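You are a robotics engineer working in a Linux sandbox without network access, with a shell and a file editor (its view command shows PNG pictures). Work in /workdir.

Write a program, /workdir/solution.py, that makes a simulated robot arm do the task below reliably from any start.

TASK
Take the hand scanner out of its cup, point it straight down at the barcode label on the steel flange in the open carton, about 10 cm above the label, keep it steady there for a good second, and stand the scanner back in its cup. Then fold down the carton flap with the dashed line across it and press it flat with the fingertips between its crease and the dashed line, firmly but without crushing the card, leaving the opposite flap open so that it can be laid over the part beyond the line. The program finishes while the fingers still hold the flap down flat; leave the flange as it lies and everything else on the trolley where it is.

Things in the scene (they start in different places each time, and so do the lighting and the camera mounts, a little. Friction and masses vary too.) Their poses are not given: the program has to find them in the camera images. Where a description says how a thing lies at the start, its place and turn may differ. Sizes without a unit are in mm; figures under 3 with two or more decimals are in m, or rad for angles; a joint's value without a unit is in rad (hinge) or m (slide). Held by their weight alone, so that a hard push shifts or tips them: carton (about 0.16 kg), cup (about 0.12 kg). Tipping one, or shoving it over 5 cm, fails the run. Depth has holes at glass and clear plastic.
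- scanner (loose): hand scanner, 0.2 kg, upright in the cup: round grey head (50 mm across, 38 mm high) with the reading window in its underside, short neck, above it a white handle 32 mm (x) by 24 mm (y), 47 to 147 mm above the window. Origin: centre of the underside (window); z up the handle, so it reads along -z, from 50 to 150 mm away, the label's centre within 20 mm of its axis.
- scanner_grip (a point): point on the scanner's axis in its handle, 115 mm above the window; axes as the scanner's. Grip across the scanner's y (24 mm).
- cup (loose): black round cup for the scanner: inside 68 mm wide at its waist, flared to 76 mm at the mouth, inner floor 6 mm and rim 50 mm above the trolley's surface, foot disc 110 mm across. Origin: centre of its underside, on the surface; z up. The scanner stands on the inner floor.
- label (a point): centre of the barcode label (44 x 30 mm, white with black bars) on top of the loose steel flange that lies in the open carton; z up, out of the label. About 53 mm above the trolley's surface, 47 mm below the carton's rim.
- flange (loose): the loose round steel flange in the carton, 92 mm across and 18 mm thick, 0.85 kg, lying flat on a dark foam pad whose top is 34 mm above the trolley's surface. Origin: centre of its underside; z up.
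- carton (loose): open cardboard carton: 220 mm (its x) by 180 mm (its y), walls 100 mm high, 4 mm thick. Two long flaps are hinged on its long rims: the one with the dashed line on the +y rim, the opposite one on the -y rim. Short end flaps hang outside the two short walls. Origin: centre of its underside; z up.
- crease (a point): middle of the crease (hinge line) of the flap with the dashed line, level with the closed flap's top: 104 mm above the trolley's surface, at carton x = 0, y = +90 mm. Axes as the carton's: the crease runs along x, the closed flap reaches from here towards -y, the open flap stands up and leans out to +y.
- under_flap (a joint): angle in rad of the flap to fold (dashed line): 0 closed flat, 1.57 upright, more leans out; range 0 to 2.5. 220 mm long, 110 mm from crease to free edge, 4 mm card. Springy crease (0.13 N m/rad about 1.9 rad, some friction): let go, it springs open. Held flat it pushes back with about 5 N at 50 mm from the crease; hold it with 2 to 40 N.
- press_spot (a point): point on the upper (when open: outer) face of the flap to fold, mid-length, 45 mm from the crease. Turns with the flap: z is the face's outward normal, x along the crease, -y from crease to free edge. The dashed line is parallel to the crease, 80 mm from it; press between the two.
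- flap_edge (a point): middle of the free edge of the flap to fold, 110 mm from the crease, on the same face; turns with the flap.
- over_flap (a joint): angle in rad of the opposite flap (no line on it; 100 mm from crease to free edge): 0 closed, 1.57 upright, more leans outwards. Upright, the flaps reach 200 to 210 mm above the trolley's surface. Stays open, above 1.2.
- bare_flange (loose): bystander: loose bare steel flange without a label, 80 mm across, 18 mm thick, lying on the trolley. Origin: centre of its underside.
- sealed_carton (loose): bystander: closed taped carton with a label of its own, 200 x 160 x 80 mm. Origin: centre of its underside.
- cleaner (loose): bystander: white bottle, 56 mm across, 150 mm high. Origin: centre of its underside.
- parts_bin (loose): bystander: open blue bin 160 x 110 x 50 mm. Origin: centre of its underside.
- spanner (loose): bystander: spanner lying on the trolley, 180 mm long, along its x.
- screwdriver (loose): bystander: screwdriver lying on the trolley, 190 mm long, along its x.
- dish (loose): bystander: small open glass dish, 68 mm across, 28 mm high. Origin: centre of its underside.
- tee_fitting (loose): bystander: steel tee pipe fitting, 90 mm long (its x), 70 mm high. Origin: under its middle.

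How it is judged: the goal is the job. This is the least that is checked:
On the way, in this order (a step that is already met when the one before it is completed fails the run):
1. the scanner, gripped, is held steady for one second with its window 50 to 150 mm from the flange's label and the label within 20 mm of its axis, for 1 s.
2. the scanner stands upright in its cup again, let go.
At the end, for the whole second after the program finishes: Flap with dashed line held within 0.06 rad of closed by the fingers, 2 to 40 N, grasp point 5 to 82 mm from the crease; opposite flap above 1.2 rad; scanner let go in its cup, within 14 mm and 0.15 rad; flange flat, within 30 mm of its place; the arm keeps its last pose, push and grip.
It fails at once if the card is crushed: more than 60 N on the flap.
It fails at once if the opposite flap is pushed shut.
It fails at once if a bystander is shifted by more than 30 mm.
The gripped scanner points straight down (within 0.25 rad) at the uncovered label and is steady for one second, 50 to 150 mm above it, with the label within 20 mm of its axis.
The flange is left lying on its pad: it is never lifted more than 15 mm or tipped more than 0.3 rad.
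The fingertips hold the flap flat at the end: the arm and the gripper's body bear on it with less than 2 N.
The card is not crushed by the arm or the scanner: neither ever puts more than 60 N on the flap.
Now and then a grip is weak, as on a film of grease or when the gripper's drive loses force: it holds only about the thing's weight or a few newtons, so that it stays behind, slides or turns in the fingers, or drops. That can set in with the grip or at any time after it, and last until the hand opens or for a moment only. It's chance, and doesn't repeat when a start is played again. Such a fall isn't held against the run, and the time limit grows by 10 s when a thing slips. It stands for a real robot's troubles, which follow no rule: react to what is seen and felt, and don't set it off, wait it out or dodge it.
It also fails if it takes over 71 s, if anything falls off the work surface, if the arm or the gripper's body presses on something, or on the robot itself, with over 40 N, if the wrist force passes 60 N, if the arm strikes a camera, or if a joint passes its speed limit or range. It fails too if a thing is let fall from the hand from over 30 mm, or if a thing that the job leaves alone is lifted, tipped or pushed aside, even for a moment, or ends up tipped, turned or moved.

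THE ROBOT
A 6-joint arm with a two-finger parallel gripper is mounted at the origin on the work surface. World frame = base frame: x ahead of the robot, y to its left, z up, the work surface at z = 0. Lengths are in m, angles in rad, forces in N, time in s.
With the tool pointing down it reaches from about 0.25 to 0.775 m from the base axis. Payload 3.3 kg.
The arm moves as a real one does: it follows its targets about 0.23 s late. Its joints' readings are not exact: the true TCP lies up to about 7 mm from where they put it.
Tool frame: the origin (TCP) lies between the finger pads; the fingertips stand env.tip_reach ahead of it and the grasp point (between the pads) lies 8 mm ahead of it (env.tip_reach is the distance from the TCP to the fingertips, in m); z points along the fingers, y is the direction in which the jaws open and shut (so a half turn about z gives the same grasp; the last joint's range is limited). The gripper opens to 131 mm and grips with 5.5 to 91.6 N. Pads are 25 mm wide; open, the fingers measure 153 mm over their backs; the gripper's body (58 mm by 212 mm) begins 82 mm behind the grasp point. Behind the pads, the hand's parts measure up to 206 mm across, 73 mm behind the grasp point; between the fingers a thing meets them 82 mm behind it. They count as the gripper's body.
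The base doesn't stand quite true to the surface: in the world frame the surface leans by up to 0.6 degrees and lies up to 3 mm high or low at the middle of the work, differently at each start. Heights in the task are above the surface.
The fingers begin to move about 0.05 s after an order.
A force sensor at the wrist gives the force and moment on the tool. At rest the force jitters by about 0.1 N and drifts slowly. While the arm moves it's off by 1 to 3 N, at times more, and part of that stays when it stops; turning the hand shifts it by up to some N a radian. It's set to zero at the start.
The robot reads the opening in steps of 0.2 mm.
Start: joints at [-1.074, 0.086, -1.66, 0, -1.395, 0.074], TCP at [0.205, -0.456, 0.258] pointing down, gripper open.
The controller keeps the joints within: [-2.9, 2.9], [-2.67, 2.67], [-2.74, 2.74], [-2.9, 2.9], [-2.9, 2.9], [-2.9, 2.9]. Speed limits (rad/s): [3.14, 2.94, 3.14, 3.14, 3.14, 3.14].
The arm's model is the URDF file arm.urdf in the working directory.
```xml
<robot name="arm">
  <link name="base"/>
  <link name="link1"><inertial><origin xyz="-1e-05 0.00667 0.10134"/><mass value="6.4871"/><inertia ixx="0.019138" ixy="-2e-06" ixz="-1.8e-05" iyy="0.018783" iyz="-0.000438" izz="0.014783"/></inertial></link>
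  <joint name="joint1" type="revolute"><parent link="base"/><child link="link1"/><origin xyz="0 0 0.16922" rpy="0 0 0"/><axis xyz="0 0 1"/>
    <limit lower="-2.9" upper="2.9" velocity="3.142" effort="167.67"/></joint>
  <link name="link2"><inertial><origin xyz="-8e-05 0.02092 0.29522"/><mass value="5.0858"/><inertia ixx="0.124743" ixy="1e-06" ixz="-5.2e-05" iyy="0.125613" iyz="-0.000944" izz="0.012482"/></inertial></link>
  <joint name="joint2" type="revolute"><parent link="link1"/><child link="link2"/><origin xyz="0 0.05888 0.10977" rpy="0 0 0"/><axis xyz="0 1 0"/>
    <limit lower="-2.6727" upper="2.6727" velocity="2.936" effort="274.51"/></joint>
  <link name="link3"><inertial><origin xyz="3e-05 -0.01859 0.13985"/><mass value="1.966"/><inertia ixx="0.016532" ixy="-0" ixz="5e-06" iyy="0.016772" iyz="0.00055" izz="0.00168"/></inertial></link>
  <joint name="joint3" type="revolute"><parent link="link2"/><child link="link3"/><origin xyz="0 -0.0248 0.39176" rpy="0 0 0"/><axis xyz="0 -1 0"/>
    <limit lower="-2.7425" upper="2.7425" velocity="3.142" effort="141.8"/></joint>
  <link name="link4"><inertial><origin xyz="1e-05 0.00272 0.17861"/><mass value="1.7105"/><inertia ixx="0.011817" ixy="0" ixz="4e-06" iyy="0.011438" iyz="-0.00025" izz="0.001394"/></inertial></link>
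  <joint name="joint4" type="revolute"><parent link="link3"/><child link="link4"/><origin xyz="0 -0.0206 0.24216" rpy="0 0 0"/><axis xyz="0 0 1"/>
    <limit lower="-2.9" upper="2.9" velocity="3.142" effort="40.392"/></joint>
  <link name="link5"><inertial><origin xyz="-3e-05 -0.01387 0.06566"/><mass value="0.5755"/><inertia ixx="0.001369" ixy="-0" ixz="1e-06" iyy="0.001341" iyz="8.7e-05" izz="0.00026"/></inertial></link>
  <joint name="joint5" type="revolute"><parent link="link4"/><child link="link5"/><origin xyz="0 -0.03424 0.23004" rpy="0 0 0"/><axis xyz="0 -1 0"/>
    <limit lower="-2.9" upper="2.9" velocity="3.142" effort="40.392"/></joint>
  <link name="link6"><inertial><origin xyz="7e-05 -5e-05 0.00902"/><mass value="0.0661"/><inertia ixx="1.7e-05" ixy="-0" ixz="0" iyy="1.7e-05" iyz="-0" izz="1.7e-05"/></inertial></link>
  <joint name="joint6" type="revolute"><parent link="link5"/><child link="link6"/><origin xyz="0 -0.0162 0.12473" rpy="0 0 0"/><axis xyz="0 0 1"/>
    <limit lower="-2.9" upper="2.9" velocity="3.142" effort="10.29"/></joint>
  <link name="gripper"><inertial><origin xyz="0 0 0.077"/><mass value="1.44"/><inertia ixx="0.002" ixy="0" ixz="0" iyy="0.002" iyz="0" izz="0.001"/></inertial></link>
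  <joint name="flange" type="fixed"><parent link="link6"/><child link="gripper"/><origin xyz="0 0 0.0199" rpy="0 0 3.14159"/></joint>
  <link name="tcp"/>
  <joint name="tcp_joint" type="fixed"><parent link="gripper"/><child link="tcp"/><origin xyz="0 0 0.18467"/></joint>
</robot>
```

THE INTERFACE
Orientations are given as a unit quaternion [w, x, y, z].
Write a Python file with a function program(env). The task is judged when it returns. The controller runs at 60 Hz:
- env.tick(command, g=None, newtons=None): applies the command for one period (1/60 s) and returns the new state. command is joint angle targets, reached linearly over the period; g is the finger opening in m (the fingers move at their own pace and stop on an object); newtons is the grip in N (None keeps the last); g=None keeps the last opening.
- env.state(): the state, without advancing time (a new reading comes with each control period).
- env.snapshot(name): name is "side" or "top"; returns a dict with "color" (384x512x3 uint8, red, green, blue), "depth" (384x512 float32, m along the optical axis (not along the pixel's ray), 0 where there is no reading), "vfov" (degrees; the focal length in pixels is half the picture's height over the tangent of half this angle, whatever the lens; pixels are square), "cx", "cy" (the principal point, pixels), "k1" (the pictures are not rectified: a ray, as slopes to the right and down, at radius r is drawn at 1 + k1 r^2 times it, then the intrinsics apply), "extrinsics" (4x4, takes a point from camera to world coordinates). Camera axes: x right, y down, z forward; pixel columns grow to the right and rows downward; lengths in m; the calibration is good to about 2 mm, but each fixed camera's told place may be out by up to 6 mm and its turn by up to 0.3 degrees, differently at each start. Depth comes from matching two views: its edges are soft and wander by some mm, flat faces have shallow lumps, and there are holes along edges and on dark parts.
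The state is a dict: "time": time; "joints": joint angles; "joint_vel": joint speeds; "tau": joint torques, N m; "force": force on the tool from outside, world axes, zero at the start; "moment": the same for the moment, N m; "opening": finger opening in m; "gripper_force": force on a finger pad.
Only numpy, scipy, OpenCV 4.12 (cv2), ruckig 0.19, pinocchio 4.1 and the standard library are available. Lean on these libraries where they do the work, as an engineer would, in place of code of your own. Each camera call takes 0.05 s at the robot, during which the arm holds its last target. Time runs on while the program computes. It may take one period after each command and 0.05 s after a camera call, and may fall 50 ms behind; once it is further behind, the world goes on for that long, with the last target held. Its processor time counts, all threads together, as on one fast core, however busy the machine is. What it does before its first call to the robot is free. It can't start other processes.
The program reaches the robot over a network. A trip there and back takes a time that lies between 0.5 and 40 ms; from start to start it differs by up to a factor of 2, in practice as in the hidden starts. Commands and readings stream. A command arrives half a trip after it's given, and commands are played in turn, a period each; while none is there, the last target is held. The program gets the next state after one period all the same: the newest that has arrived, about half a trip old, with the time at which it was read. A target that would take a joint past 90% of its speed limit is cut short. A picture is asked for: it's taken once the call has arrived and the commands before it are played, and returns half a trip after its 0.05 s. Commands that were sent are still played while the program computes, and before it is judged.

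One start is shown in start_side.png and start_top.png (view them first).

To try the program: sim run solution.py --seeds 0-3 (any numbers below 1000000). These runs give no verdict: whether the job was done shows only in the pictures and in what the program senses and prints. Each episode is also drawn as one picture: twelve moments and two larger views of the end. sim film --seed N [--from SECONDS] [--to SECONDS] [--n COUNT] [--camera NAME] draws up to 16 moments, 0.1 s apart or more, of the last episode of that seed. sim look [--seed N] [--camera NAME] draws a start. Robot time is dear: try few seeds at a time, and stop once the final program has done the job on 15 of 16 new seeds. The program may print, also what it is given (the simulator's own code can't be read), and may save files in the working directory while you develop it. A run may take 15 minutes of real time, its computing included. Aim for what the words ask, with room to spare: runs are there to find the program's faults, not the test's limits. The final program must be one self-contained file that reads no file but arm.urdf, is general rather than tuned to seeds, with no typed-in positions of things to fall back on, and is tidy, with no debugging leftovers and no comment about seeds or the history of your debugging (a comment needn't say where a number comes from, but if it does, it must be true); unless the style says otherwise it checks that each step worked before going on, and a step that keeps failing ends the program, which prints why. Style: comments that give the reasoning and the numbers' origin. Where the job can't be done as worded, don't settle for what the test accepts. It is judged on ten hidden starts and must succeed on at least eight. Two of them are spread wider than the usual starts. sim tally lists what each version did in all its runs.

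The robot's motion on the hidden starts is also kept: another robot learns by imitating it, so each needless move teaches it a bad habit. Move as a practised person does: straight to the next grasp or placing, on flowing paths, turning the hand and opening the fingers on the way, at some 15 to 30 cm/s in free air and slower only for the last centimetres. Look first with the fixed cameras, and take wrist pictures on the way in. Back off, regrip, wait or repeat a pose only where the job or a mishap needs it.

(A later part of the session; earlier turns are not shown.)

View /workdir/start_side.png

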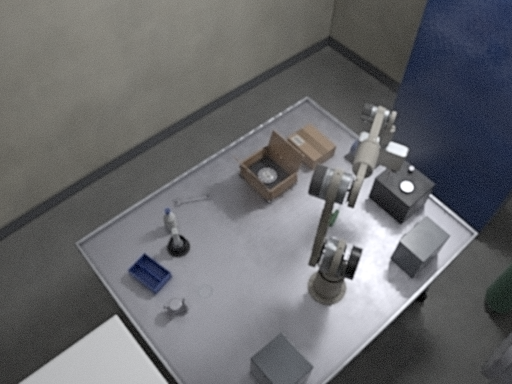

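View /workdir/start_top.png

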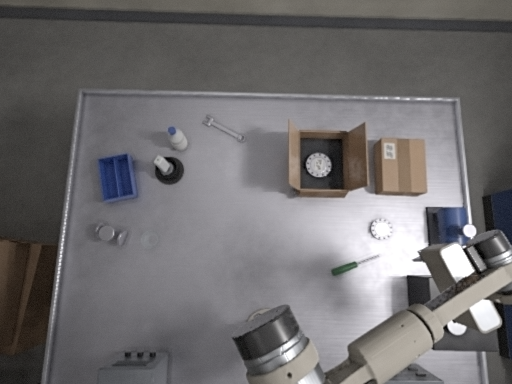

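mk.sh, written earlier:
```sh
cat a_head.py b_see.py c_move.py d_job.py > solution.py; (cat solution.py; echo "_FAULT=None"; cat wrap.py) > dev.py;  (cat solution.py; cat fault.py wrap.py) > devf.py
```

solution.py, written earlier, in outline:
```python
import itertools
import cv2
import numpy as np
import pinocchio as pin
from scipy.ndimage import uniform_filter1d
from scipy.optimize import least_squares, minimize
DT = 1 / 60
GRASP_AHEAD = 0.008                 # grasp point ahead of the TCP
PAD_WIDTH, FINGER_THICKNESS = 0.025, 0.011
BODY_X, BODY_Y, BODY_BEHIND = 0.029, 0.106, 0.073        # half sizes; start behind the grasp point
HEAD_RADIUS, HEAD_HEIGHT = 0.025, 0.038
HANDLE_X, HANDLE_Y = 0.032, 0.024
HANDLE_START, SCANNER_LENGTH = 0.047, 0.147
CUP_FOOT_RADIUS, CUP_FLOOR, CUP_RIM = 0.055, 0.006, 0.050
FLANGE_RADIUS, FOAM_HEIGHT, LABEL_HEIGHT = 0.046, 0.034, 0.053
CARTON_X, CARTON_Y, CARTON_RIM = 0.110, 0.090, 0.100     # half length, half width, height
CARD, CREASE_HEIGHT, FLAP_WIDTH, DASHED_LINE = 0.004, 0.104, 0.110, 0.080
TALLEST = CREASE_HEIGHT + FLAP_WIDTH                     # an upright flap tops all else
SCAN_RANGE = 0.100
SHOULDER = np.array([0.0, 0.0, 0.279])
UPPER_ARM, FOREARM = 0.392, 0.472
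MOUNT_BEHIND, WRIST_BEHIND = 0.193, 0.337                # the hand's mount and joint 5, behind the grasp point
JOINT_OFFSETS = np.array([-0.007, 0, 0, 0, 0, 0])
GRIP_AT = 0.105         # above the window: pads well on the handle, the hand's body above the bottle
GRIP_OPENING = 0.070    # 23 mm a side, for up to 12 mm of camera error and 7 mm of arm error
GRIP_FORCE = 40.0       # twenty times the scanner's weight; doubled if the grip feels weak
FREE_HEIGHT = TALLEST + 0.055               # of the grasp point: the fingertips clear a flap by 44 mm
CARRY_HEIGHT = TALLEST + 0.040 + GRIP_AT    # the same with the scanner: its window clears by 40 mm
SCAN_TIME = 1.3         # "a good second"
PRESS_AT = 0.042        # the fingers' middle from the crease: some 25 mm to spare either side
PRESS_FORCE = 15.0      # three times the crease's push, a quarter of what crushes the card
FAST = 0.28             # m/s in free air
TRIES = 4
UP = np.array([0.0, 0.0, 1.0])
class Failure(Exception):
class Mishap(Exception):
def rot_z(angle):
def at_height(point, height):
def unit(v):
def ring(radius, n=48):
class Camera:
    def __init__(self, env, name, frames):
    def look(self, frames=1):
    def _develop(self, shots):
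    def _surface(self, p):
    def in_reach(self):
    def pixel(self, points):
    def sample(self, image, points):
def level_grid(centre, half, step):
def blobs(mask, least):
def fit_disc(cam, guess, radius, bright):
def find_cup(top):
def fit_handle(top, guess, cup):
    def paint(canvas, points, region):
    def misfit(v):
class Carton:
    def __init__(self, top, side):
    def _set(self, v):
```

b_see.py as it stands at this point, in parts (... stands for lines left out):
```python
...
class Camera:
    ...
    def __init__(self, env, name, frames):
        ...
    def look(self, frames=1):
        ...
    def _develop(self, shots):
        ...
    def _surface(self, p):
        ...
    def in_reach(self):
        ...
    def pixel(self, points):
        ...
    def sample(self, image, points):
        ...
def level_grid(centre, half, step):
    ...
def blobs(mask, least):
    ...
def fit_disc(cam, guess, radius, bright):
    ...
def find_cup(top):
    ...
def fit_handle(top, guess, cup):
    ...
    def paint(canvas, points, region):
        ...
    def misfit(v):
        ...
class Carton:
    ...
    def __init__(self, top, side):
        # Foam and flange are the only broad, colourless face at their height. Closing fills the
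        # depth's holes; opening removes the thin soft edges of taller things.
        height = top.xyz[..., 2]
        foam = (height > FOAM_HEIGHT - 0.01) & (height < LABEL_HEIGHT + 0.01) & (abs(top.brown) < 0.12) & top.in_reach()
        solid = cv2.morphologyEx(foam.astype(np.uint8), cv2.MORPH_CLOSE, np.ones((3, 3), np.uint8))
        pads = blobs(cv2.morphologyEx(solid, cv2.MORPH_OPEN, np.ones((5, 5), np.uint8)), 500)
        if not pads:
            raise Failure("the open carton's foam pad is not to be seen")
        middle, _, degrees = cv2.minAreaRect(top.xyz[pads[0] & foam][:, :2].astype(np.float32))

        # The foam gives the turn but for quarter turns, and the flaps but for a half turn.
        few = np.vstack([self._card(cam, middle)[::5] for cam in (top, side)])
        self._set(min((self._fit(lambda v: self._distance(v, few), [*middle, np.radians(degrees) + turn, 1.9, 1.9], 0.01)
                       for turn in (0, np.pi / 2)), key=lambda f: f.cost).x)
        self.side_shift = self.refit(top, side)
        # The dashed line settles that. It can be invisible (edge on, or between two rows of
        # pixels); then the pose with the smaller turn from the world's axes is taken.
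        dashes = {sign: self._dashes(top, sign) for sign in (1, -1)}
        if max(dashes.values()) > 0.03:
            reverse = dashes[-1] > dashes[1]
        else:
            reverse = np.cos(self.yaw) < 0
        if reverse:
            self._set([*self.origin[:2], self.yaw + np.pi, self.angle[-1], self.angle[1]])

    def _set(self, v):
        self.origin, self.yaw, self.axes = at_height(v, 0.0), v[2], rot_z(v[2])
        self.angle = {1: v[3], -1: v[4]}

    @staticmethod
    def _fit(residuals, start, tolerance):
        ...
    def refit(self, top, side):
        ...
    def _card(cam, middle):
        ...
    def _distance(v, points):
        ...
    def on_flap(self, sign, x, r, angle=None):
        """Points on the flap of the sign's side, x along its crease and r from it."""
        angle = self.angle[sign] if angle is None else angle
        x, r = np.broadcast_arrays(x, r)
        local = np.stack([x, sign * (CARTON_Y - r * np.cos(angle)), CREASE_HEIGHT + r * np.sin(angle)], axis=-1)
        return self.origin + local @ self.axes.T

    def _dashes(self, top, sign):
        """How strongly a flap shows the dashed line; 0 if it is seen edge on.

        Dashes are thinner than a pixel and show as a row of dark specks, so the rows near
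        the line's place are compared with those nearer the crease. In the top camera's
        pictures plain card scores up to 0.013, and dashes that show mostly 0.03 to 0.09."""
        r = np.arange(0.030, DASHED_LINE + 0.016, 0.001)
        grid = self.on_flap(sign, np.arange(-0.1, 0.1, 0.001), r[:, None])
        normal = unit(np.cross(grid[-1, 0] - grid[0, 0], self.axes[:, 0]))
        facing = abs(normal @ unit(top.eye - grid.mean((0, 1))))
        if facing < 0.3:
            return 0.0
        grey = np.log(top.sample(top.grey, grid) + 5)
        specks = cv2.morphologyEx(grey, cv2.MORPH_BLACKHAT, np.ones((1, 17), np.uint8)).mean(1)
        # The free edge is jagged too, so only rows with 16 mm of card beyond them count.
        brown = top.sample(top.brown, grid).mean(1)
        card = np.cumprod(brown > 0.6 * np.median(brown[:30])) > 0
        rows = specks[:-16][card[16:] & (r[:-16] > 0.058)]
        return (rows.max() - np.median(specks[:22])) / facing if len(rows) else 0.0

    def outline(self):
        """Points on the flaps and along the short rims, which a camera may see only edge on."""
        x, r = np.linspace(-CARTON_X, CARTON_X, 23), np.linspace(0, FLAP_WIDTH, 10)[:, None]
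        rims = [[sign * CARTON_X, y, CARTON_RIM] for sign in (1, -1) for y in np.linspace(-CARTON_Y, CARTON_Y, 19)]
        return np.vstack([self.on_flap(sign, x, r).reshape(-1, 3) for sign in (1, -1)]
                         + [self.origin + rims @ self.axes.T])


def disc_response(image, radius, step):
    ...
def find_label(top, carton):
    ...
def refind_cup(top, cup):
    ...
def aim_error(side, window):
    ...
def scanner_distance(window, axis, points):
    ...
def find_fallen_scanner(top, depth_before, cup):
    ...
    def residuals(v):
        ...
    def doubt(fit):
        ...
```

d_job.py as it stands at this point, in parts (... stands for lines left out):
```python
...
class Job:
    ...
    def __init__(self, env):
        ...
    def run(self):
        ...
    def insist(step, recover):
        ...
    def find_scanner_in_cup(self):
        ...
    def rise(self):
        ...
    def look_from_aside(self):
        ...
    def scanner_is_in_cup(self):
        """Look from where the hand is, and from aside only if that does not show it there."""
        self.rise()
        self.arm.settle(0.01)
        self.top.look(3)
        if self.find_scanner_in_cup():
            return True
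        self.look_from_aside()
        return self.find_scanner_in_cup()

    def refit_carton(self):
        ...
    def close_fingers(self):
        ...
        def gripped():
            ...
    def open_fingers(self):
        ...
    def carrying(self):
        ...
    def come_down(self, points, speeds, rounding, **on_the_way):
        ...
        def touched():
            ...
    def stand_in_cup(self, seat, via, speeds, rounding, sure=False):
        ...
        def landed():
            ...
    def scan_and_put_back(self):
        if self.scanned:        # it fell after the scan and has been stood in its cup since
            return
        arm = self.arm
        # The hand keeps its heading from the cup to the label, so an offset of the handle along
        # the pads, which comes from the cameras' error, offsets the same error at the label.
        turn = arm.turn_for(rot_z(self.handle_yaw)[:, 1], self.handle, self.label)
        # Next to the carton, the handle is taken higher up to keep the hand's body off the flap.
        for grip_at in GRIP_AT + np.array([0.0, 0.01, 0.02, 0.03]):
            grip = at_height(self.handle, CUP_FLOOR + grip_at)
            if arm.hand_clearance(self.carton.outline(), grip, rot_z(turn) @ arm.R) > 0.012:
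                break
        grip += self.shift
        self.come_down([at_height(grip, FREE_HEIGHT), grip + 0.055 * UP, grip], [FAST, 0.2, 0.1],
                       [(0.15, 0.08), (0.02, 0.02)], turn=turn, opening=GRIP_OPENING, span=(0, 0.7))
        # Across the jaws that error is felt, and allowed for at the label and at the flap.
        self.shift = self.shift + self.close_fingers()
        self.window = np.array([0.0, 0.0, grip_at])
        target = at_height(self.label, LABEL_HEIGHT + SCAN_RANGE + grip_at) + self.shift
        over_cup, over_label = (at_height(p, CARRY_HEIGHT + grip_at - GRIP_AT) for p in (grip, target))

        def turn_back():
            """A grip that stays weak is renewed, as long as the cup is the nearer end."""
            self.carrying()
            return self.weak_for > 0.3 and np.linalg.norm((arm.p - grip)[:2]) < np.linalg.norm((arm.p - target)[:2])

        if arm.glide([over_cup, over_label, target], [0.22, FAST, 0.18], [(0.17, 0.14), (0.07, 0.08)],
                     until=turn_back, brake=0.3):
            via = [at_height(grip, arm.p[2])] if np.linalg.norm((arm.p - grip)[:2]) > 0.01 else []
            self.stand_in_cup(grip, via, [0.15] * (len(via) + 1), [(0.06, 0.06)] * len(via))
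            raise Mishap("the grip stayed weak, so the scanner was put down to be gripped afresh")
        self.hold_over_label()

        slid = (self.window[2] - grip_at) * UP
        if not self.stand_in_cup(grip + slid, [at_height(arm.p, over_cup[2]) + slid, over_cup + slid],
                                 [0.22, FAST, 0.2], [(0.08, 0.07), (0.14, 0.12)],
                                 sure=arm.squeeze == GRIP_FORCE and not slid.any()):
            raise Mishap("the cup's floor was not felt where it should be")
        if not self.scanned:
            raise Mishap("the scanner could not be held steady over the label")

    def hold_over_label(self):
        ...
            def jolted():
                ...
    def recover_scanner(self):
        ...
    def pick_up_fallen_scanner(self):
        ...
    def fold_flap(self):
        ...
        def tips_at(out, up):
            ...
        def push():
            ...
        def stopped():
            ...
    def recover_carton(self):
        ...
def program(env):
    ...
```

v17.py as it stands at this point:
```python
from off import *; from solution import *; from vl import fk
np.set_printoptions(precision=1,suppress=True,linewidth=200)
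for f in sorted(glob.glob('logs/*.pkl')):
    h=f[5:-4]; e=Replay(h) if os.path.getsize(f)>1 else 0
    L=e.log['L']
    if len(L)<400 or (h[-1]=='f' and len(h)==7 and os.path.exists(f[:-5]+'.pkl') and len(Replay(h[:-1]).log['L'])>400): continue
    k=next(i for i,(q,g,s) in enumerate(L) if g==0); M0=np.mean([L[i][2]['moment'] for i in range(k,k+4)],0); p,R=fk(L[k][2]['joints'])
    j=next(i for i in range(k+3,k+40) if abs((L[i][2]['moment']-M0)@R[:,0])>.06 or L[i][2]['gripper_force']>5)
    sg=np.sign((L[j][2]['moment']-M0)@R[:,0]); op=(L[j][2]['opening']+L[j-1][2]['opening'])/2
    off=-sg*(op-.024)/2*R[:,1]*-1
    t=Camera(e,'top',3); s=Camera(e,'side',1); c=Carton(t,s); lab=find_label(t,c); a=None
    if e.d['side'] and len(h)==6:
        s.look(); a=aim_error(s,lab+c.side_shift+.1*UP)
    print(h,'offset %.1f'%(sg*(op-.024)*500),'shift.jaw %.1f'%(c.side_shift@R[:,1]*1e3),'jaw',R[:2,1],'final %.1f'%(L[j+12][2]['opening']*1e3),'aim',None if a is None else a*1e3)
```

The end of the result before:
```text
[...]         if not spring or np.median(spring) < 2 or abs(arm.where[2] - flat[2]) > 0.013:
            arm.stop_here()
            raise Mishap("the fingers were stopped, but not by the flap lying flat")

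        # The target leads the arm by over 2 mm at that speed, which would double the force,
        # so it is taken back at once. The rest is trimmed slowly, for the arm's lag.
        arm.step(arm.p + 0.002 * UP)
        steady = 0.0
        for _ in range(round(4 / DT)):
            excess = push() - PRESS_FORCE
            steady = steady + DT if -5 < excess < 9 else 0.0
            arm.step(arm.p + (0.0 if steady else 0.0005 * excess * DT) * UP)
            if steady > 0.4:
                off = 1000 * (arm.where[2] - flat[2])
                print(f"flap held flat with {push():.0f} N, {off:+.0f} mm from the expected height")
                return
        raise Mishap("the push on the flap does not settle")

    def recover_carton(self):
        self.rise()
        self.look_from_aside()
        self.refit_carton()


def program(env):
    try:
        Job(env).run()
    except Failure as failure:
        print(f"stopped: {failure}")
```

```bash
cd /workdir && cat off.py v15.py endv.py wrap.py; ls logs | wc -l; ls *.py
```

```text
import pickle,glob,os,numpy as np,cv2
SEEDS=dict(zip(range(22),'68fc1c 009113 1589ed 504742 d1ab02 af05df 5d2c2e d85648 40c335 cf50f9 365ac8 7fa6f8 11c538 1f3b20 11e142 5e690d 473693 9d5de5 ae9ae9 345e9c fab628 47bd94'.split()))
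class Replay:
    tip_reach=.019
    def __init__(s,h):
        s.log=pickle.load(open(f'logs/{SEEDS.get(h,h)}.pkl','rb')); s.d={n:[x for t,m,x,_ in s.log['S'] if m==n] for n in('top','side')}
    def snapshot(s,n): return s.d[n].pop(0)
    def state(s): return s.log['L'][0][2]
from off import *; from solution import *
np.set_printoptions(precision=3,suppress=True,linewidth=200)
A=[];B=[];D=[]
for f in sorted(glob.glob('logs/??????.pkl')):
    h=f[5:11]; e=Replay(h); t=Camera(e,'top',3); s=Camera(e,'side',1); cup,g=find_cup(t); hp,yaw=fit_handle(t,g,cup); c=Carton(t,s); find_label(t,c)
    assert c.axes[1,1]>0 and cup[1]>0,h
    D.append((c._dashes(t,1),c._dashes(t,-1),*((hp-g)[:2]*1e3),*((hp-cup)[:2]*1e3)))
    im=t.sample(t.grey,hp+level_grid(0,.04,.0006)@rot_z(yaw).T); im=cv2.cvtColor(((im-im.min())/np.ptp(im)*255).astype(np.uint8),cv2.COLOR_GRAY2BGR); cv2.rectangle(im,(47,40),(87,93),(0,0,255)); cv2.putText(im,h,(2,10),0,.35,(0,255,0)); B.append(im)
D=np.array(D); print(np.sort(D[:,0])); print(np.sort(D[:,1])); print(D[:,2:].min(0),D[:,2:].max(0))
B+=[B[0]*0]*(-len(B)%10)
cv2.imwrite('pics/b.png',np.vstack([np.hstack(B[i:i+10]) for i in range(0,len(B),10)]))
from off import *; from solution import *
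import sys
B=[]
for h in sys.argv[1:]:
    e=Replay(h); t=Camera(e,'top',3); s=Camera(e,'side',1); c=Carton(t,s); cup,_=find_cup(t)
    e.d={k:v[-1:] for k,v in e.d.items()}; t.look(); s.look(); f=find_cup(t)
    p=Carton._card(t,c.origin[:2]); l=(p-c.origin)@c.axes; m=(l[:,1]<-.07)&(l[:,2]>.115)
    off=(-l[m,1]-.09)*np.sin(c.angle[-1])+(l[m,2]-.104)*np.cos(c.angle[-1])+.002
    print(h,'flap %.2f'%c.angle[1],'far flap moved %.1f mm'%(np.median(off)*1e3),'cup moved',None if f is None else ((f[0]-cup)[:2]*1e3).round(),'handle off',None if f is None else ((f[1]-f[0])[:2]*1e3).round())
    for cam,H,sh in((t,55,0),(s,36,c.side_shift)):
        u,v=cam.pixel(c.origin+.1*UP).astype(int); z=250/(2*H)
        im=cv2.resize(np.clip(cam.rgb[v-H:v+H,u-H:u+H,::-1]*1.3,0,255).astype(np.uint8),(250,250),interpolation=cv2.INTER_CUBIC)
        for sg,w,a in((1,.11,0.),(-1,.1,None)):
            P=c.on_flap(sg,np.array([-.11,.11,.11,-.11]),np.array([0,0,w,w]),a)+sh
            for q in cam.pixel(P): cv2.circle(im,tuple(((q-[u-H,v-H]+.5)*z).astype(int)),2,(0,0,255) if sg>0 else (0,255,0),-1)
        cv2.putText(im,h,(5,15),0,.5,(0,255,255)); B.append(im)
B+=[B[0]*0]*(-len(B)%6)
cv2.imwrite('pics/b.png',np.vstack([np.hstack(B[i:i+6]) for i in range(0,len(B),6)]))

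_program=program
_cf=Job.close_fingers
def _c(self):
    o=_cf(self); print('touch offset %.1f opening %.1f'%(o@self.arm.R[:,1]*-1e3,self.arm.state['opening']*1e3)); return o
Job.close_fingers=_c
class _Log:
    def __init__(s,env): s.e=env; s.tip_reach=env.tip_reach; s.L=[]; s.S=[]; s.N=[]; s.t=0; s.g=None; s.t0=None; s.n=None; s.done=False
    def state(s): return s.e.state()
    def tick(s,q,g=None,newtons=None):
        s.g=s.g if g is None else g
        if _FAULT and s.t0 is not None and not s.done:
            at,dur=_FAULT[int(s.name,16)%len(_FAULT)] if isinstance(_FAULT,list) else _FAULT[s.name]
            u=s.t-s.t0-at
            if 0<u<dur: g=.03
            elif u>=dur: g=s.g; s.done=True
        st=s.e.tick(q,g,newtons); s.t=st['time']; s.L.append((np.array(q),s.g,st))
        if s.t0 is None and st['gripper_force']>30: s.t0=s.t
        return st
    def snapshot(s,n):
        x=s.e.snapshot(n); s.S.append((s.t,n,x,s.e.state()))
        import hashlib; s.name=hashlib.md5(s.S[0][2]['extrinsics'].tobytes()).hexdigest()[:6]
        return x
    def note(s,tag,d=None): s.N.append((s.t,tag,d))
def program(env):
    import pickle,os,builtins
    e=_Log(env)
    globals()['print']=lambda *a,**k:(builtins.print('[%.1f]'%e.t,*a),e.note(' '.join(map(str,a))))
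    try: _program(e); e.snapshot('top'); e.snapshot('side')
    finally:
        name='logs/%s%s.pkl'%(e.name,'f' if _FAULT else '')
        pickle.dump(dict(L=e.L,S=e.S,N=e.N),open(name,'wb')); builtins.print(name)
74
a_head.py
b_see.py
c_move.py
d_job.py
dev.py
devf.py
endv.py
fault.py
grab.py
lib0.py
look.py
mot.py
off.py
per.py
per2.py
per3.py
plot.py
solution.py
ts.py
tt.py
v1.py
v10.py
v11.py
v12.py
v13.py
v14.py
v15.py
v16.py
v17.py
v18.py
v2.py
v3.py
v4.py
v5.py
v6.py
v7.py
v8.py
v9.py
vl.py
wrap.py
```

```bash
cd /workdir && cat > v19.py <<'E'
from off import *; from solution import *
np.set_printoptions(precision=1,suppress=True,linewidth=200)
R=[]
for f in sorted(glob.glob('logs/??????.pkl')):
    h=f[5:11]; e=Replay(h); t=Camera(e,'top',3); s=Camera(e,'side',1); c=Carton(t,s)
    row=[]
    for sign in (1,-1):
        a=c.angle[sign]
        for cam,sh in((t,0*UP),(s,c.side_shift)):
            p=cam.xyz[(cam.brown>.05)&(cam.xyz[...,2]>.12)&(cam.xyz[...,2]<.24)]-sh
            x,y,z=((p-c.origin)@c.axes).T
            out,up=sign*y-CARTON_Y,z-CREASE_HEIGHT
            al=up*np.sin(a)-out*np.cos(a); off=out*np.sin(a)+up*np.cos(a)+CARD/2
            m=(abs(off)<.012)&(abs(x)<.1)
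            row.append(np.percentile(al[m],97)*1e3 if m.sum()>30 else np.nan)
            # colour edge
            r=np.arange(.06,.14,.001); g=c.on_flap(sign,np.arange(-.09,.09,.002),r[:,None])+sh
            gr=cam.sample(np.log(cam.grey+5),g); br=cam.sample(cam.brown,g)
            b=np.median(br,1); k=np.argmax(b<.5*np.median(b[:15]))
            n=unit(np.cross(g[-1,0]-g[0,0],c.axes[:,0])); fac=abs(n@unit(cam.eye-g.mean((0,1))))
            row+= [r[k]*1e3,fac*10]
    R.append(row); print(h,np.array(row),'%.2f %.2f yaw %.2f dash %.3f'%(c.angle[1],c.angle[-1],c.yaw,c._dashes(t,1)))
R=np.array(R); print(np.nanmean(R,0)); print(np.nanstd(R,0))
E
python3 v19.py
```

```text
009113 [ 55.9  60.    1.   89.7  60.    3.2  86.3  97.    5.8  84.5 100.    7.9] 1.78 1.91 yaw 0.31 dash 0.000
05145c [ 96.2 107.    6.4  73.6 119.    2.6  79.8  81.    3.6  78.8  89.    5.5] 2.18 1.81 yaw 6.16 dash 0.086
0feba5 [ 82.8 123.    2.   80.3  60.    1.6  85.6  91.    6.2  83.   60.    7.5] 1.93 1.88 yaw 0.07 dash 0.000
11c538 [ 94.  103.    5.    nan 139.    1.2  86.4  90.    6.3  82.1  87.    7.2] 1.96 2.18 yaw 6.06 dash 0.062
11e142 [ 80.7 121.    1.8  75.8 107.    2.4  88.6  91.    6.8  79.7  86.    8.4] 1.84 2.03 yaw 0.25 dash 0.000
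1589ed [ 95.5 101.    5.1  70.   98.    2.5  89.8 102.    7.2  92.   60.    7.2] 2.19 2.09 yaw 5.99 dash 0.055
185b41 [88.2 87.   2.5 67.3 60.   1.2 84.6 93.   4.7 84.5 97.   6.6] 1.93 1.77 yaw 0.11 dash 0.000
1f3b20 [93.3 98.   4.4  nan 60.   0.7 81.4 96.   3.5 76.2 96.   5.3] 1.97 1.78 yaw 6.12 dash 0.039
30bcb1 [ 87.6 105.    2.6  63.7  60.    1.3  86.8  93.    6.6  85.2  91.    8.1] 2.00 1.93 yaw 0.29 dash 0.000
316537 [ 93.9 109.    3.3  54.3  60.    0.6  85.1  88.    4.1  74.4  85.    6.2] 1.98 1.75 yaw 0.10 dash 0.049
345e9c [ 91.6 111.    3.3   nan 133.    0.5  87.4  93.    5.3  84.7  60.    5.9] 1.92 1.94 yaw 5.99 dash 0.037
365ac8 [ 77.6 104.    2.   63.3  60.    0.8  86.7 129.    6.5  87.  105.    6.9] 1.80 2.08 yaw 6.04 dash 0.000
3920be [ 80.6 104.    1.6  74.2  60.    2.2  85.5 101.    4.6  82.1  98.    6.5] 1.74 1.87 yaw 0.01 dash 0.000
3b877a [ 75.6 105.    1.6  86.4  60.    2.5  84.5  92.    4.6  80.5  95.    6.9] 1.84 1.75 yaw 0.26 dash 0.000
40c335 [ 82.3 107.    2.3  73.7  60.    2.   85.3  92.    6.5  82.6  93.    8.2] 1.85 2.02 yaw 0.20 dash 0.000
424f56 [ 96.3 100.    6.1  40.   60.    1.3  87.6  99.    6.4  88.7 101.    8.5] 2.20 2.04 yaw 0.31 dash 0.037
44797e [92.6 96.   3.4 54.7 60.   0.5 89.  96.   7.7 82.2 96.   8.8] 2.04 2.14 yaw 0.22 dash 0.040
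473693 [ 96.3 107.    5.3  45.6  60.    1.2  83.8  81.    3.7  80.   84.    5.8] 2.04 1.82 yaw 6.17 dash 0.060
47bd94 [ 80.9  97.    1.8   nan  60.    0.7  85.2  60.    4.6  81.5 122.    5.4] 1.83 1.81 yaw 6.01 dash 0.000
4ef196 [ 96.4 108.    5.8  67.4 130.    2.2  82.9  86.    3.7  79.7  89.    5.6] 2.20 1.76 yaw 6.23 dash 0.087
504742 [87.3 99.   2.2 76.3 60.   1.7 86.5 97.   6.8 84.8 60.   8. ] 1.89 2.03 yaw 0.06 dash 0.000
595d7c [ 95.  108.    5.5  70.8 135.    2.1  83.   83.    4.2  77.8  60.    5.5] 2.16 1.80 yaw 6.03 dash 0.089
5d2c2e [ 70.1 135.    1.   78.6  60.    2.3  85.3  94.    4.4  78.1  91.    5.9] 1.72 1.80 yaw 6.21 dash 0.000
5e690d [ 91.9  98.    3.6   nan 121.    0.6  83.   86.    3.9  78.   85.    5. ] 1.88 1.86 yaw 5.96 dash 0.047
68fc1c [ 96.1 101.    6.4  80.1 101.    3.1  86.   97.    4.9  81.6 100.    5.9] 2.15 2.00 yaw 5.95 dash 0.054
6c4f53 [ 96.8 100.    4.5   nan  60.    0.7  87.7 100.    5.2  81.   99.    6.8] 2.07 1.91 yaw 6.26 dash 0.037
6fd171 [75.2 98.   1.6 81.3 60.   2.3 86.9 97.   5.9 82.8 94.   7.6] 1.87 1.87 yaw 0.17 dash 0.000
6fe333 [ 95.4 103.    5.8  73.9 112.    2.9  86.3  96.    5.8  81.3  60.    6.2] 2.21 1.98 yaw 5.95 dash 0.051
75a405 [ 56.6  60.    0.9  84.8 127.    3.3  88.2  95.    7.2  80.5  92.    8.8] 1.77 2.07 yaw 0.34 dash 0.000
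761aed [ 92.  107.    4.3  40.4  60.    0.1  85.6  92.    5.9  90.  104.    7.8] 2.11 1.89 yaw 0.28 dash 0.061
77f012 [ 91.4  90.    2.8  64.4  60.    0.7  87.3 104.    5.7  84.3  60.    7. ] 1.95 1.89 yaw -0.06 dash 0.000
7fa6f8 [ 92.6 106.    4.7  61.7 118.    1.8  85.3  90.    5.4  81.3  60.    6. ] 2.05 1.98 yaw 5.95 dash 0.061
8b3cff [ 94.2  94.    4.7   nan 132.    1.1  87.3  98.    5.6  82.3 102.    6.7] 1.99 2.03 yaw 6.08 dash 0.082
98c9a4 [ 88.9 106.    3.3   nan  60.    0.1  84.8  89.    4.5  82.1  94.    5.6] 1.89 1.86 yaw 6.02 dash 0.038
9a9e42 [89.7 94.   3.1  nan 60.   0.2 86.  99.   5.5 74.7 96.   6.5] 1.86 1.99 yaw 6.08 dash 0.000
9d5de5 [ 94.6 103.    3.9   nan  60.    0.5  87.7 102.    6.2  87.8  60.    7.1] 2.00 2.01 yaw 6.19 dash 0.042
a4b55f [ 78.3 111.    1.8  82.3  60.    1.6  86.   93.    6.4  85.7 139.    7.3] 1.77 2.06 yaw 6.16 dash 0.000
a75149 [ 90.7 109.    3.7   nan  60.    0.3  88.3  93.    7.   85.   92.    8.3] 2.05 2.06 yaw 0.17 dash 0.046
a76d5f [ 91.  109.    3.3   nan  60.    0.1  88.7  60.    7.5  83.   60.    8. ] 2.03 2.09 yaw 6.18 dash 0.027
a7d807 [91.6 93.   3.5  nan 60.   0.2 86.2 98.   5.8 82.9 99.   6.5] 1.80 2.11 yaw 5.95 dash 0.069
ac2c4e [ 94.  100.    4.6  61.6 136.    1.8  87.2  60.    5.4  84.7  60.    6.1] 2.17 1.84 yaw 6.06 dash 0.052
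ae9ae9 [ 92.8 101.    5.   58.2 132.    1.8  86.4  94.    6.4  84.3  60.    6.8] 2.08 2.06 yaw 6.00 dash 0.076
af05df [ 90.5  93.    3.4   nan  60.    0.   85.2  99.    5.1  78.7 103.    6.3] 1.89 1.97 yaw 6.13 dash 0.085
af2818 [ 96.   98.    4.6   nan  60.    0.6  85.8 104.    4.4  76.6  60.    6.5] 2.14 1.72 yaw 0.14 dash 0.039
b0550e [94.1 92.   2.9 59.5 60.   0.7 88.1 99.   6.1 78.3 98.   7.3] 1.94 1.95 yaw 6.29 dash 0.000
bedf54 [90.8 92.   3.5  nan 60.   0.1 86.6 60.   5.8 84.1 98.   7.1] 2.10 1.84 yaw 0.06 dash 0.021
c1d9fe [ 77.5  60.    1.6  77.2  60.    1.8  88.6 124.    7.4  75.8  60.    8.3] 1.90 2.03 yaw 0.11 dash 0.000
c61c93 [ 94.5 104.    5.8  64.6 122.    1.9  85.9  87.    4.3  78.3  86.    6.1] 2.14 1.85 yaw 6.14 dash 0.040
c7a2bc [91.2 90.   3.1 54.8 60.   0.6 84.1 91.   4.2 79.9 94.   5.9] 1.87 1.83 yaw 6.19 dash 0.000
cf50f9 [ 83.1 103.    2.1  75.4  60.    1.8  86.   99.    7.   81.2 106.    8.4] 1.90 2.06 yaw 0.19 dash 0.000
d1ab02 [ 95.5 105.    5.7  74.7 111.    2.8  88.5 104.    7.4  89.4  60.    7.4] 2.20 2.20 yaw 5.99 dash 0.078
d3132d [94.  95.   4.9  nan 60.   0.7 89.6 95.   7.2 84.7 98.   8.3] 2.05 2.18 yaw 0.05 dash 0.040
d4373a [ 92.3  95.    4.2  41.5 111.    1.2  86.1  89.    6.   77.   84.    6.5] 1.99 2.06 yaw 6.01 dash 0.064
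d85648 [ 96.2  97.    5.7  76.6 108.    2.5  88.9  96.    6.9  83.7 129.    7.3] 2.21 2.15 yaw 6.09 dash 0.058
e1c419 [ 91.5  99.    3.7  57.7  60.    0.6  85.9  93.    7.5  87.6 101.    8.6] 1.99 2.16 yaw 0.14 dash 0.050
ecf20e [ 82.1  95.    2.4  60.3  60.    0.4  83.7 137.    3.1  82.5 106.    4.4] 1.89 1.65 yaw 6.06 dash 0.000
f3be7f [ 95.  102.    3.9   nan  60.    0.3  87.9  92.    6.2  85.4  90.    7.6] 1.93 2.08 yaw 6.29 dash -0.001
f6fde6 [ 93.5 101.    4.3   nan 135.    0.9  86.3  86.    5.   73.6  80.    6.3] 2.04 1.91 yaw 6.18 dash 0.051
fab628 [ 94.4 104.    4.9   nan  60.    1.1  82.   86.    3.9  79.1  92.    5.9] 2.12 1.73 yaw 0.03 dash 0.063
fe2a19 [ 89.6 101.    3.1  55.4  60.    0.5  80.9  85.    3.2  80.1  93.    4.9] 1.78 1.80 yaw 6.04 dash 0.068
[ 88.8 100.1   3.6  67.3  80.5   1.3  86.   93.2   5.6  82.   87.7   6.8]
[ 8.8 12.1  1.5 12.6 29.8  0.9  2.1 13.1  1.2  3.9 18.6  1.1]
```

```bash
cd /workdir && cat > v19.py <<'E'
from off import *; from solution import *
np.set_printoptions(precision=1,suppress=True,linewidth=200)
R=[]
for f in sorted(glob.glob('logs/??????.pkl')):
    h=f[5:11]; e=Replay(h); t=Camera(e,'top',3); s=Camera(e,'side',1); c=Carton(t,s)
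    row=[]
    for sign in (1,-1):
        crease,edge=c.on_flap(sign,0.,np.array([0,.1])); d=unit(edge-crease); n=np.cross(d,c.axes[:,0])
        fac=abs(n@unit(t.eye-(crease+edge)/2))
        p=t.xyz[(t.brown>.05)&(t.xyz[...,2]>.12)]-crease
        p=p[(abs(p@n)<.014)&(abs(p@c.axes[:,0])<.1)]
        row+=[np.percentile(p@d,97)*1e3,fac,c._dashes(t,sign)]
    R.append(row)
R=np.array(R); np.save('w.npy',R)
X=np.vstack([R[:,:2],R[:,3:5]]); W=np.r_[[110]*len(R),[100]*len(R)]; m=X[:,1]>.15
k=np.linalg.lstsq(np.c_[np.ones(m.sum()),1/X[m,1]],(W-X[:,0])[m],rcond=None)[0]; print(k)
w1=R[:,0]+k[0]+k[1]/R[:,1]; w2=R[:,3]+k[0]+k[1]/R[:,4]
print(np.sort(w1)); print(np.sort(w2)); print(np.sort(w1-w2))
a,b=R[:,1]**2,R[:,4]**2
print(np.sort((a*(w1-105)-b*(w2-105))/(a+b)))
E
python3 v19.py
```

```text
[6.  4.2]
[104.1 105.1 106.3 107.6 107.6 107.8 107.9 108.  108.1 108.2 108.5 108.6 108.7 108.8 108.8 108.8 108.8 108.8 108.9 109.  109.1 109.1 109.2 109.2 109.2 109.3 109.4 109.4 109.4 109.5 109.5 109.6 109.7
 109.7 109.8 109.9 110.  110.1 110.2 110.2 110.5 110.6 110.7 110.7 110.8 111.2 111.3 111.4 111.4 111.5 111.6 111.9 112.3 112.4 112.8 112.9 113.2 114.5 115.2 120. ]
[ 97.7  97.9  98.   98.2  98.5  98.7  98.8  98.9  99.1  99.2  99.2  99.2  99.2  99.3  99.3  99.4  99.6  99.7  99.7  99.8  99.8  99.8  99.9 100.  100.  100.  100.2 100.3 100.3 100.3 100.4 100.5 100.5
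 100.5 100.5 100.6 100.6 100.6 100.6 100.7 100.8 100.8 100.9 100.9 100.9 101.  101.1 101.1 101.1 101.2 101.2 101.5 101.6 101.6 101.6 101.6 101.7 102.  102.  103.5]
[ 2.8  4.3  5.7  5.9  7.2  7.5  8.   8.   8.2  8.2  8.2  8.2  8.4  8.5  8.5  8.7  8.7  8.7  9.   9.   9.   9.   9.1  9.1  9.2  9.2  9.3  9.4  9.5  9.5  9.5  9.7  9.7  9.7  9.8  9.9 10.  10.  10.1
 10.1 10.4 10.4 10.7 10.9 11.  11.  11.  11.3 11.4 11.5 11.5 11.6 11.7 11.8 12.  12.3 13.6 13.9 14.  18.9]
[1.4 2.9 3.5 3.8 4.  4.  4.1 4.1 4.1 4.1 4.2 4.3 4.3 4.4 4.4 4.5 4.5 4.5 4.5 4.6 4.6 4.6 4.6 4.6 4.6 4.7 4.7 4.7 4.7 4.7 4.7 4.8 4.8 4.8 4.9 4.9 4.9 4.9 5.  5.  5.  5.  5.  5.  5.  5.1 5.1 5.1 5.1
 5.2 5.2 5.3 5.5 5.7 6.1 6.3 6.4 6.6 6.6 6.8]
```

```bash
cd /workdir && python3 - <<'E'
s=open('b_see.py').read()
old=s[s.index("        # The dashed line settles that."):s.index("    def _set(self, v):")]
new='''        # The dashed flap's width and its dashes settle that. A flap seen edge on shows neither,
        # but then the other one faces the camera, and shows that it is or is not the plain one.
        if self._dashed(top, -1) > self._dashed(top, 1):
            self._set([*self.origin[:2], self.yaw + np.pi, self.angle[-1], self.angle[1]])

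'''
s=s.replace(old,new)
old=s[s.index("    def _dashes(self, top, sign):"):s.index("    def outline(self):")]
new='''    def _dashed(self, top, sign):
        """A vote for (+) or against (-) a flap being the dashed one, weighted by how well it is seen."""
        crease, edge = self.on_flap(sign, 0.0, np.array([0.0, FLAP_WIDTH]))
        outward = unit(edge - crease)
        normal = np.cross(outward, self.axes[:, 0])
        facing = abs(normal @ unit(top.eye - (crease + edge) / 2))
        points = top.xyz[(top.brown > 0.05) & (top.xyz[..., 2] > CARTON_RIM + 0.02)] - crease
        points = points[(abs(points @ normal) < 0.014) & (abs(points @ self.axes[:, 0]) < 0.1)]
        if facing < 0.15 or len(points) < 30:
            return 0.0
        # The depth loses a band along the free edge. The allowance for it was fitted to pictures
        # of 60 starts, and leaves 1 to 3 mm of scatter against the flaps' 10 mm of difference.
        width = np.percentile(points @ outward, 97) + 0.006 + 0.0042 / facing
        vote = np.clip((width - FLAP_WIDTH + 0.005) / 0.005, -1.5, 1.5)
        # In those pictures plain card scores up to 0.013, and dashes that show 0.03 to 0.09.
        if facing > 0.3 and self._specks(top, sign) / facing > 0.03:
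            vote += 1.0
        return vote * facing ** 2

    def _specks(self, top, sign):
        """Dashes are thinner than a pixel and show, if at all, as a row of dark specks: how much
        more speckled a flap is near the line's place than nearer the crease."""
        r = np.arange(0.030, DASHED_LINE + 0.016, 0.001)
        grid = self.on_flap(sign, np.arange(-0.1, 0.1, 0.001), r[:, None])
        grey = np.log(top.sample(top.grey, grid) + 5)
        specks = cv2.morphologyEx(grey, cv2.MORPH_BLACKHAT, np.ones((1, 17), np.uint8)).mean(1)
        # The free edge is jagged too, so only rows with 16 mm of card beyond them count.
        brown = top.sample(top.brown, grid).mean(1)
        card = np.cumprod(brown > 0.6 * np.median(brown[:30])) > 0
        rows = specks[:-16][card[16:] & (r[:-16] > 0.058)]
        return rows.max() - np.median(specks[:22]) if len(rows) else 0.0

'''
s=s.replace(old,new); open('b_see.py','w').write(s)

s=open('d_job.py').read()
s=s.replace('''        """Look from where the hand is, and from aside only if that does not show it there."""
        self.rise()
        self.arm.settle(0.01)
        self.top.look(3)
        if self.find_scanner_in_cup():
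            return True
''','''        """Look from where the hand is, and from aside only if that does not show it clearly."""
        self.rise()
        self.arm.settle(0.01)
        self.top.look(3)
        if self.find_scanner_in_cup():
            # Anything taller than a flap next to the handle in the picture is the arm.
            around = self.top.sample(self.top.xyz[..., 2].astype(np.float32), level_grid(self.handle, 0.035, 0.005))
            if not (around > TALLEST + 0.02).any():
                return True
''')
s=s.replace('''        # The hand keeps its heading from the cup to the label, so an offset of the handle along
        # the pads, which comes from the cameras' error, offsets the same error at the label.
''','''        # The hand keeps its heading from the cup to the label. So where the cameras' error puts
        # the handle off centre along the pads, that cancels the same error at the label.
''').replace("# Across the jaws that error is felt, and allowed for at the label and at the flap.","# Across the jaws the fingers feel the error, and it is allowed for at the label and the flap.")
open('d_job.py','w').write(s)
E
sh mk.sh; cat > v20.py <<'E'
from off import *; from solution import *
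import time
np.set_printoptions(precision=2,suppress=True,linewidth=200)
V=[]
for f in sorted(glob.glob('logs/??????.pkl')):
    h=f[5:11]; e=Replay(h); t=Camera(e,'top',3); s=Camera(e,'side',1); c=Carton(t,s)
    assert c.axes[1,1]>0,h
    V.append((c._dashed(t,1),c._dashed(t,-1)))
V=np.array(V); print(np.sort(V[:,0])); print(np.sort(V[:,1])); print(np.sort(V[:,0]-V[:,1]))
for f in sorted(glob.glob('logs/*.pkl')):
    h=f[5:-4]; e=Replay(h); n=len(e.d['top']); t=Camera(e,'top',3)
    while len(e.d['top'])>=3:
        t.look(3); x=find_cup(t)
        if x:
            a=t.sample(t.xyz[...,2].astype(np.float32),level_grid(x[1],.035,.005)); print(h,(a>TALLEST+.02).sum(),np.isnan(a).mean().round(2))
E
python3 v20.py
```

```text
[0.   0.   0.   0.   0.01 0.02 0.02 0.02 0.03 0.03 0.03 0.03 0.04 0.04 0.04 0.07 0.07 0.08 0.08 0.08 0.1  0.1  0.11 0.11 0.12 0.16 0.2  0.2  0.21 0.22 0.23 0.23 0.24 0.25 0.25 0.28 0.28 0.33 0.33
 0.33 0.34 0.35 0.37 0.39 0.4  0.41 0.42 0.45 0.47 0.49 0.5  0.5  0.55 0.56 0.57 0.6  0.62 0.65 0.68 0.69]
[-0.79 -0.64 -0.56 -0.54 -0.49 -0.49 -0.48 -0.48 -0.48 -0.47 -0.47 -0.47 -0.45 -0.44 -0.44 -0.43 -0.4  -0.39 -0.36 -0.36 -0.35 -0.34 -0.33 -0.33 -0.33 -0.33 -0.32 -0.32 -0.31 -0.31 -0.31 -0.3  -0.27
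 -0.26 -0.25 -0.23 -0.22 -0.21 -0.2  -0.19 -0.19 -0.19 -0.19 -0.18 -0.17 -0.17 -0.17 -0.16 -0.16 -0.15 -0.14 -0.14 -0.12 -0.11 -0.11 -0.11 -0.1  -0.09 -0.08 -0.03]
[0.04 0.14 0.16 0.2  0.21 0.22 0.26 0.29 0.33 0.33 0.33 0.35 0.36 0.38 0.38 0.39 0.39 0.41 0.41 0.44 0.44 0.46 0.48 0.5  0.5  0.51 0.51 0.53 0.54 0.56 0.58 0.58 0.58 0.59 0.59 0.6  0.61 0.61 0.63
 0.64 0.64 0.65 0.66 0.68 0.68 0.68 0.69 0.73 0.74 0.74 0.79 0.82 0.85 0.85 0.88 0.89 0.96 1.01 1.03 1.04]
0feba5f 28 0.17
11c538f 0 0.08
11c538f 0 0.02
365ac8f 0 0.1
3b877af 0 0.07
504742 40 0.0
5d2c2ef 4 0.05
6fe333f 32 0.14
7fa6f8f 0 0.08
98c9a4f 67 0.12
98c9a4f 0 0.06
a75149 0 0.0
af05df 42 0.02
af05df 0 0.0
c61c93f 17 0.07
c61c93f 20 0.13
cf50f9f 0 0.09
d85648f 0 0.12
d85648f 51 0.13
```

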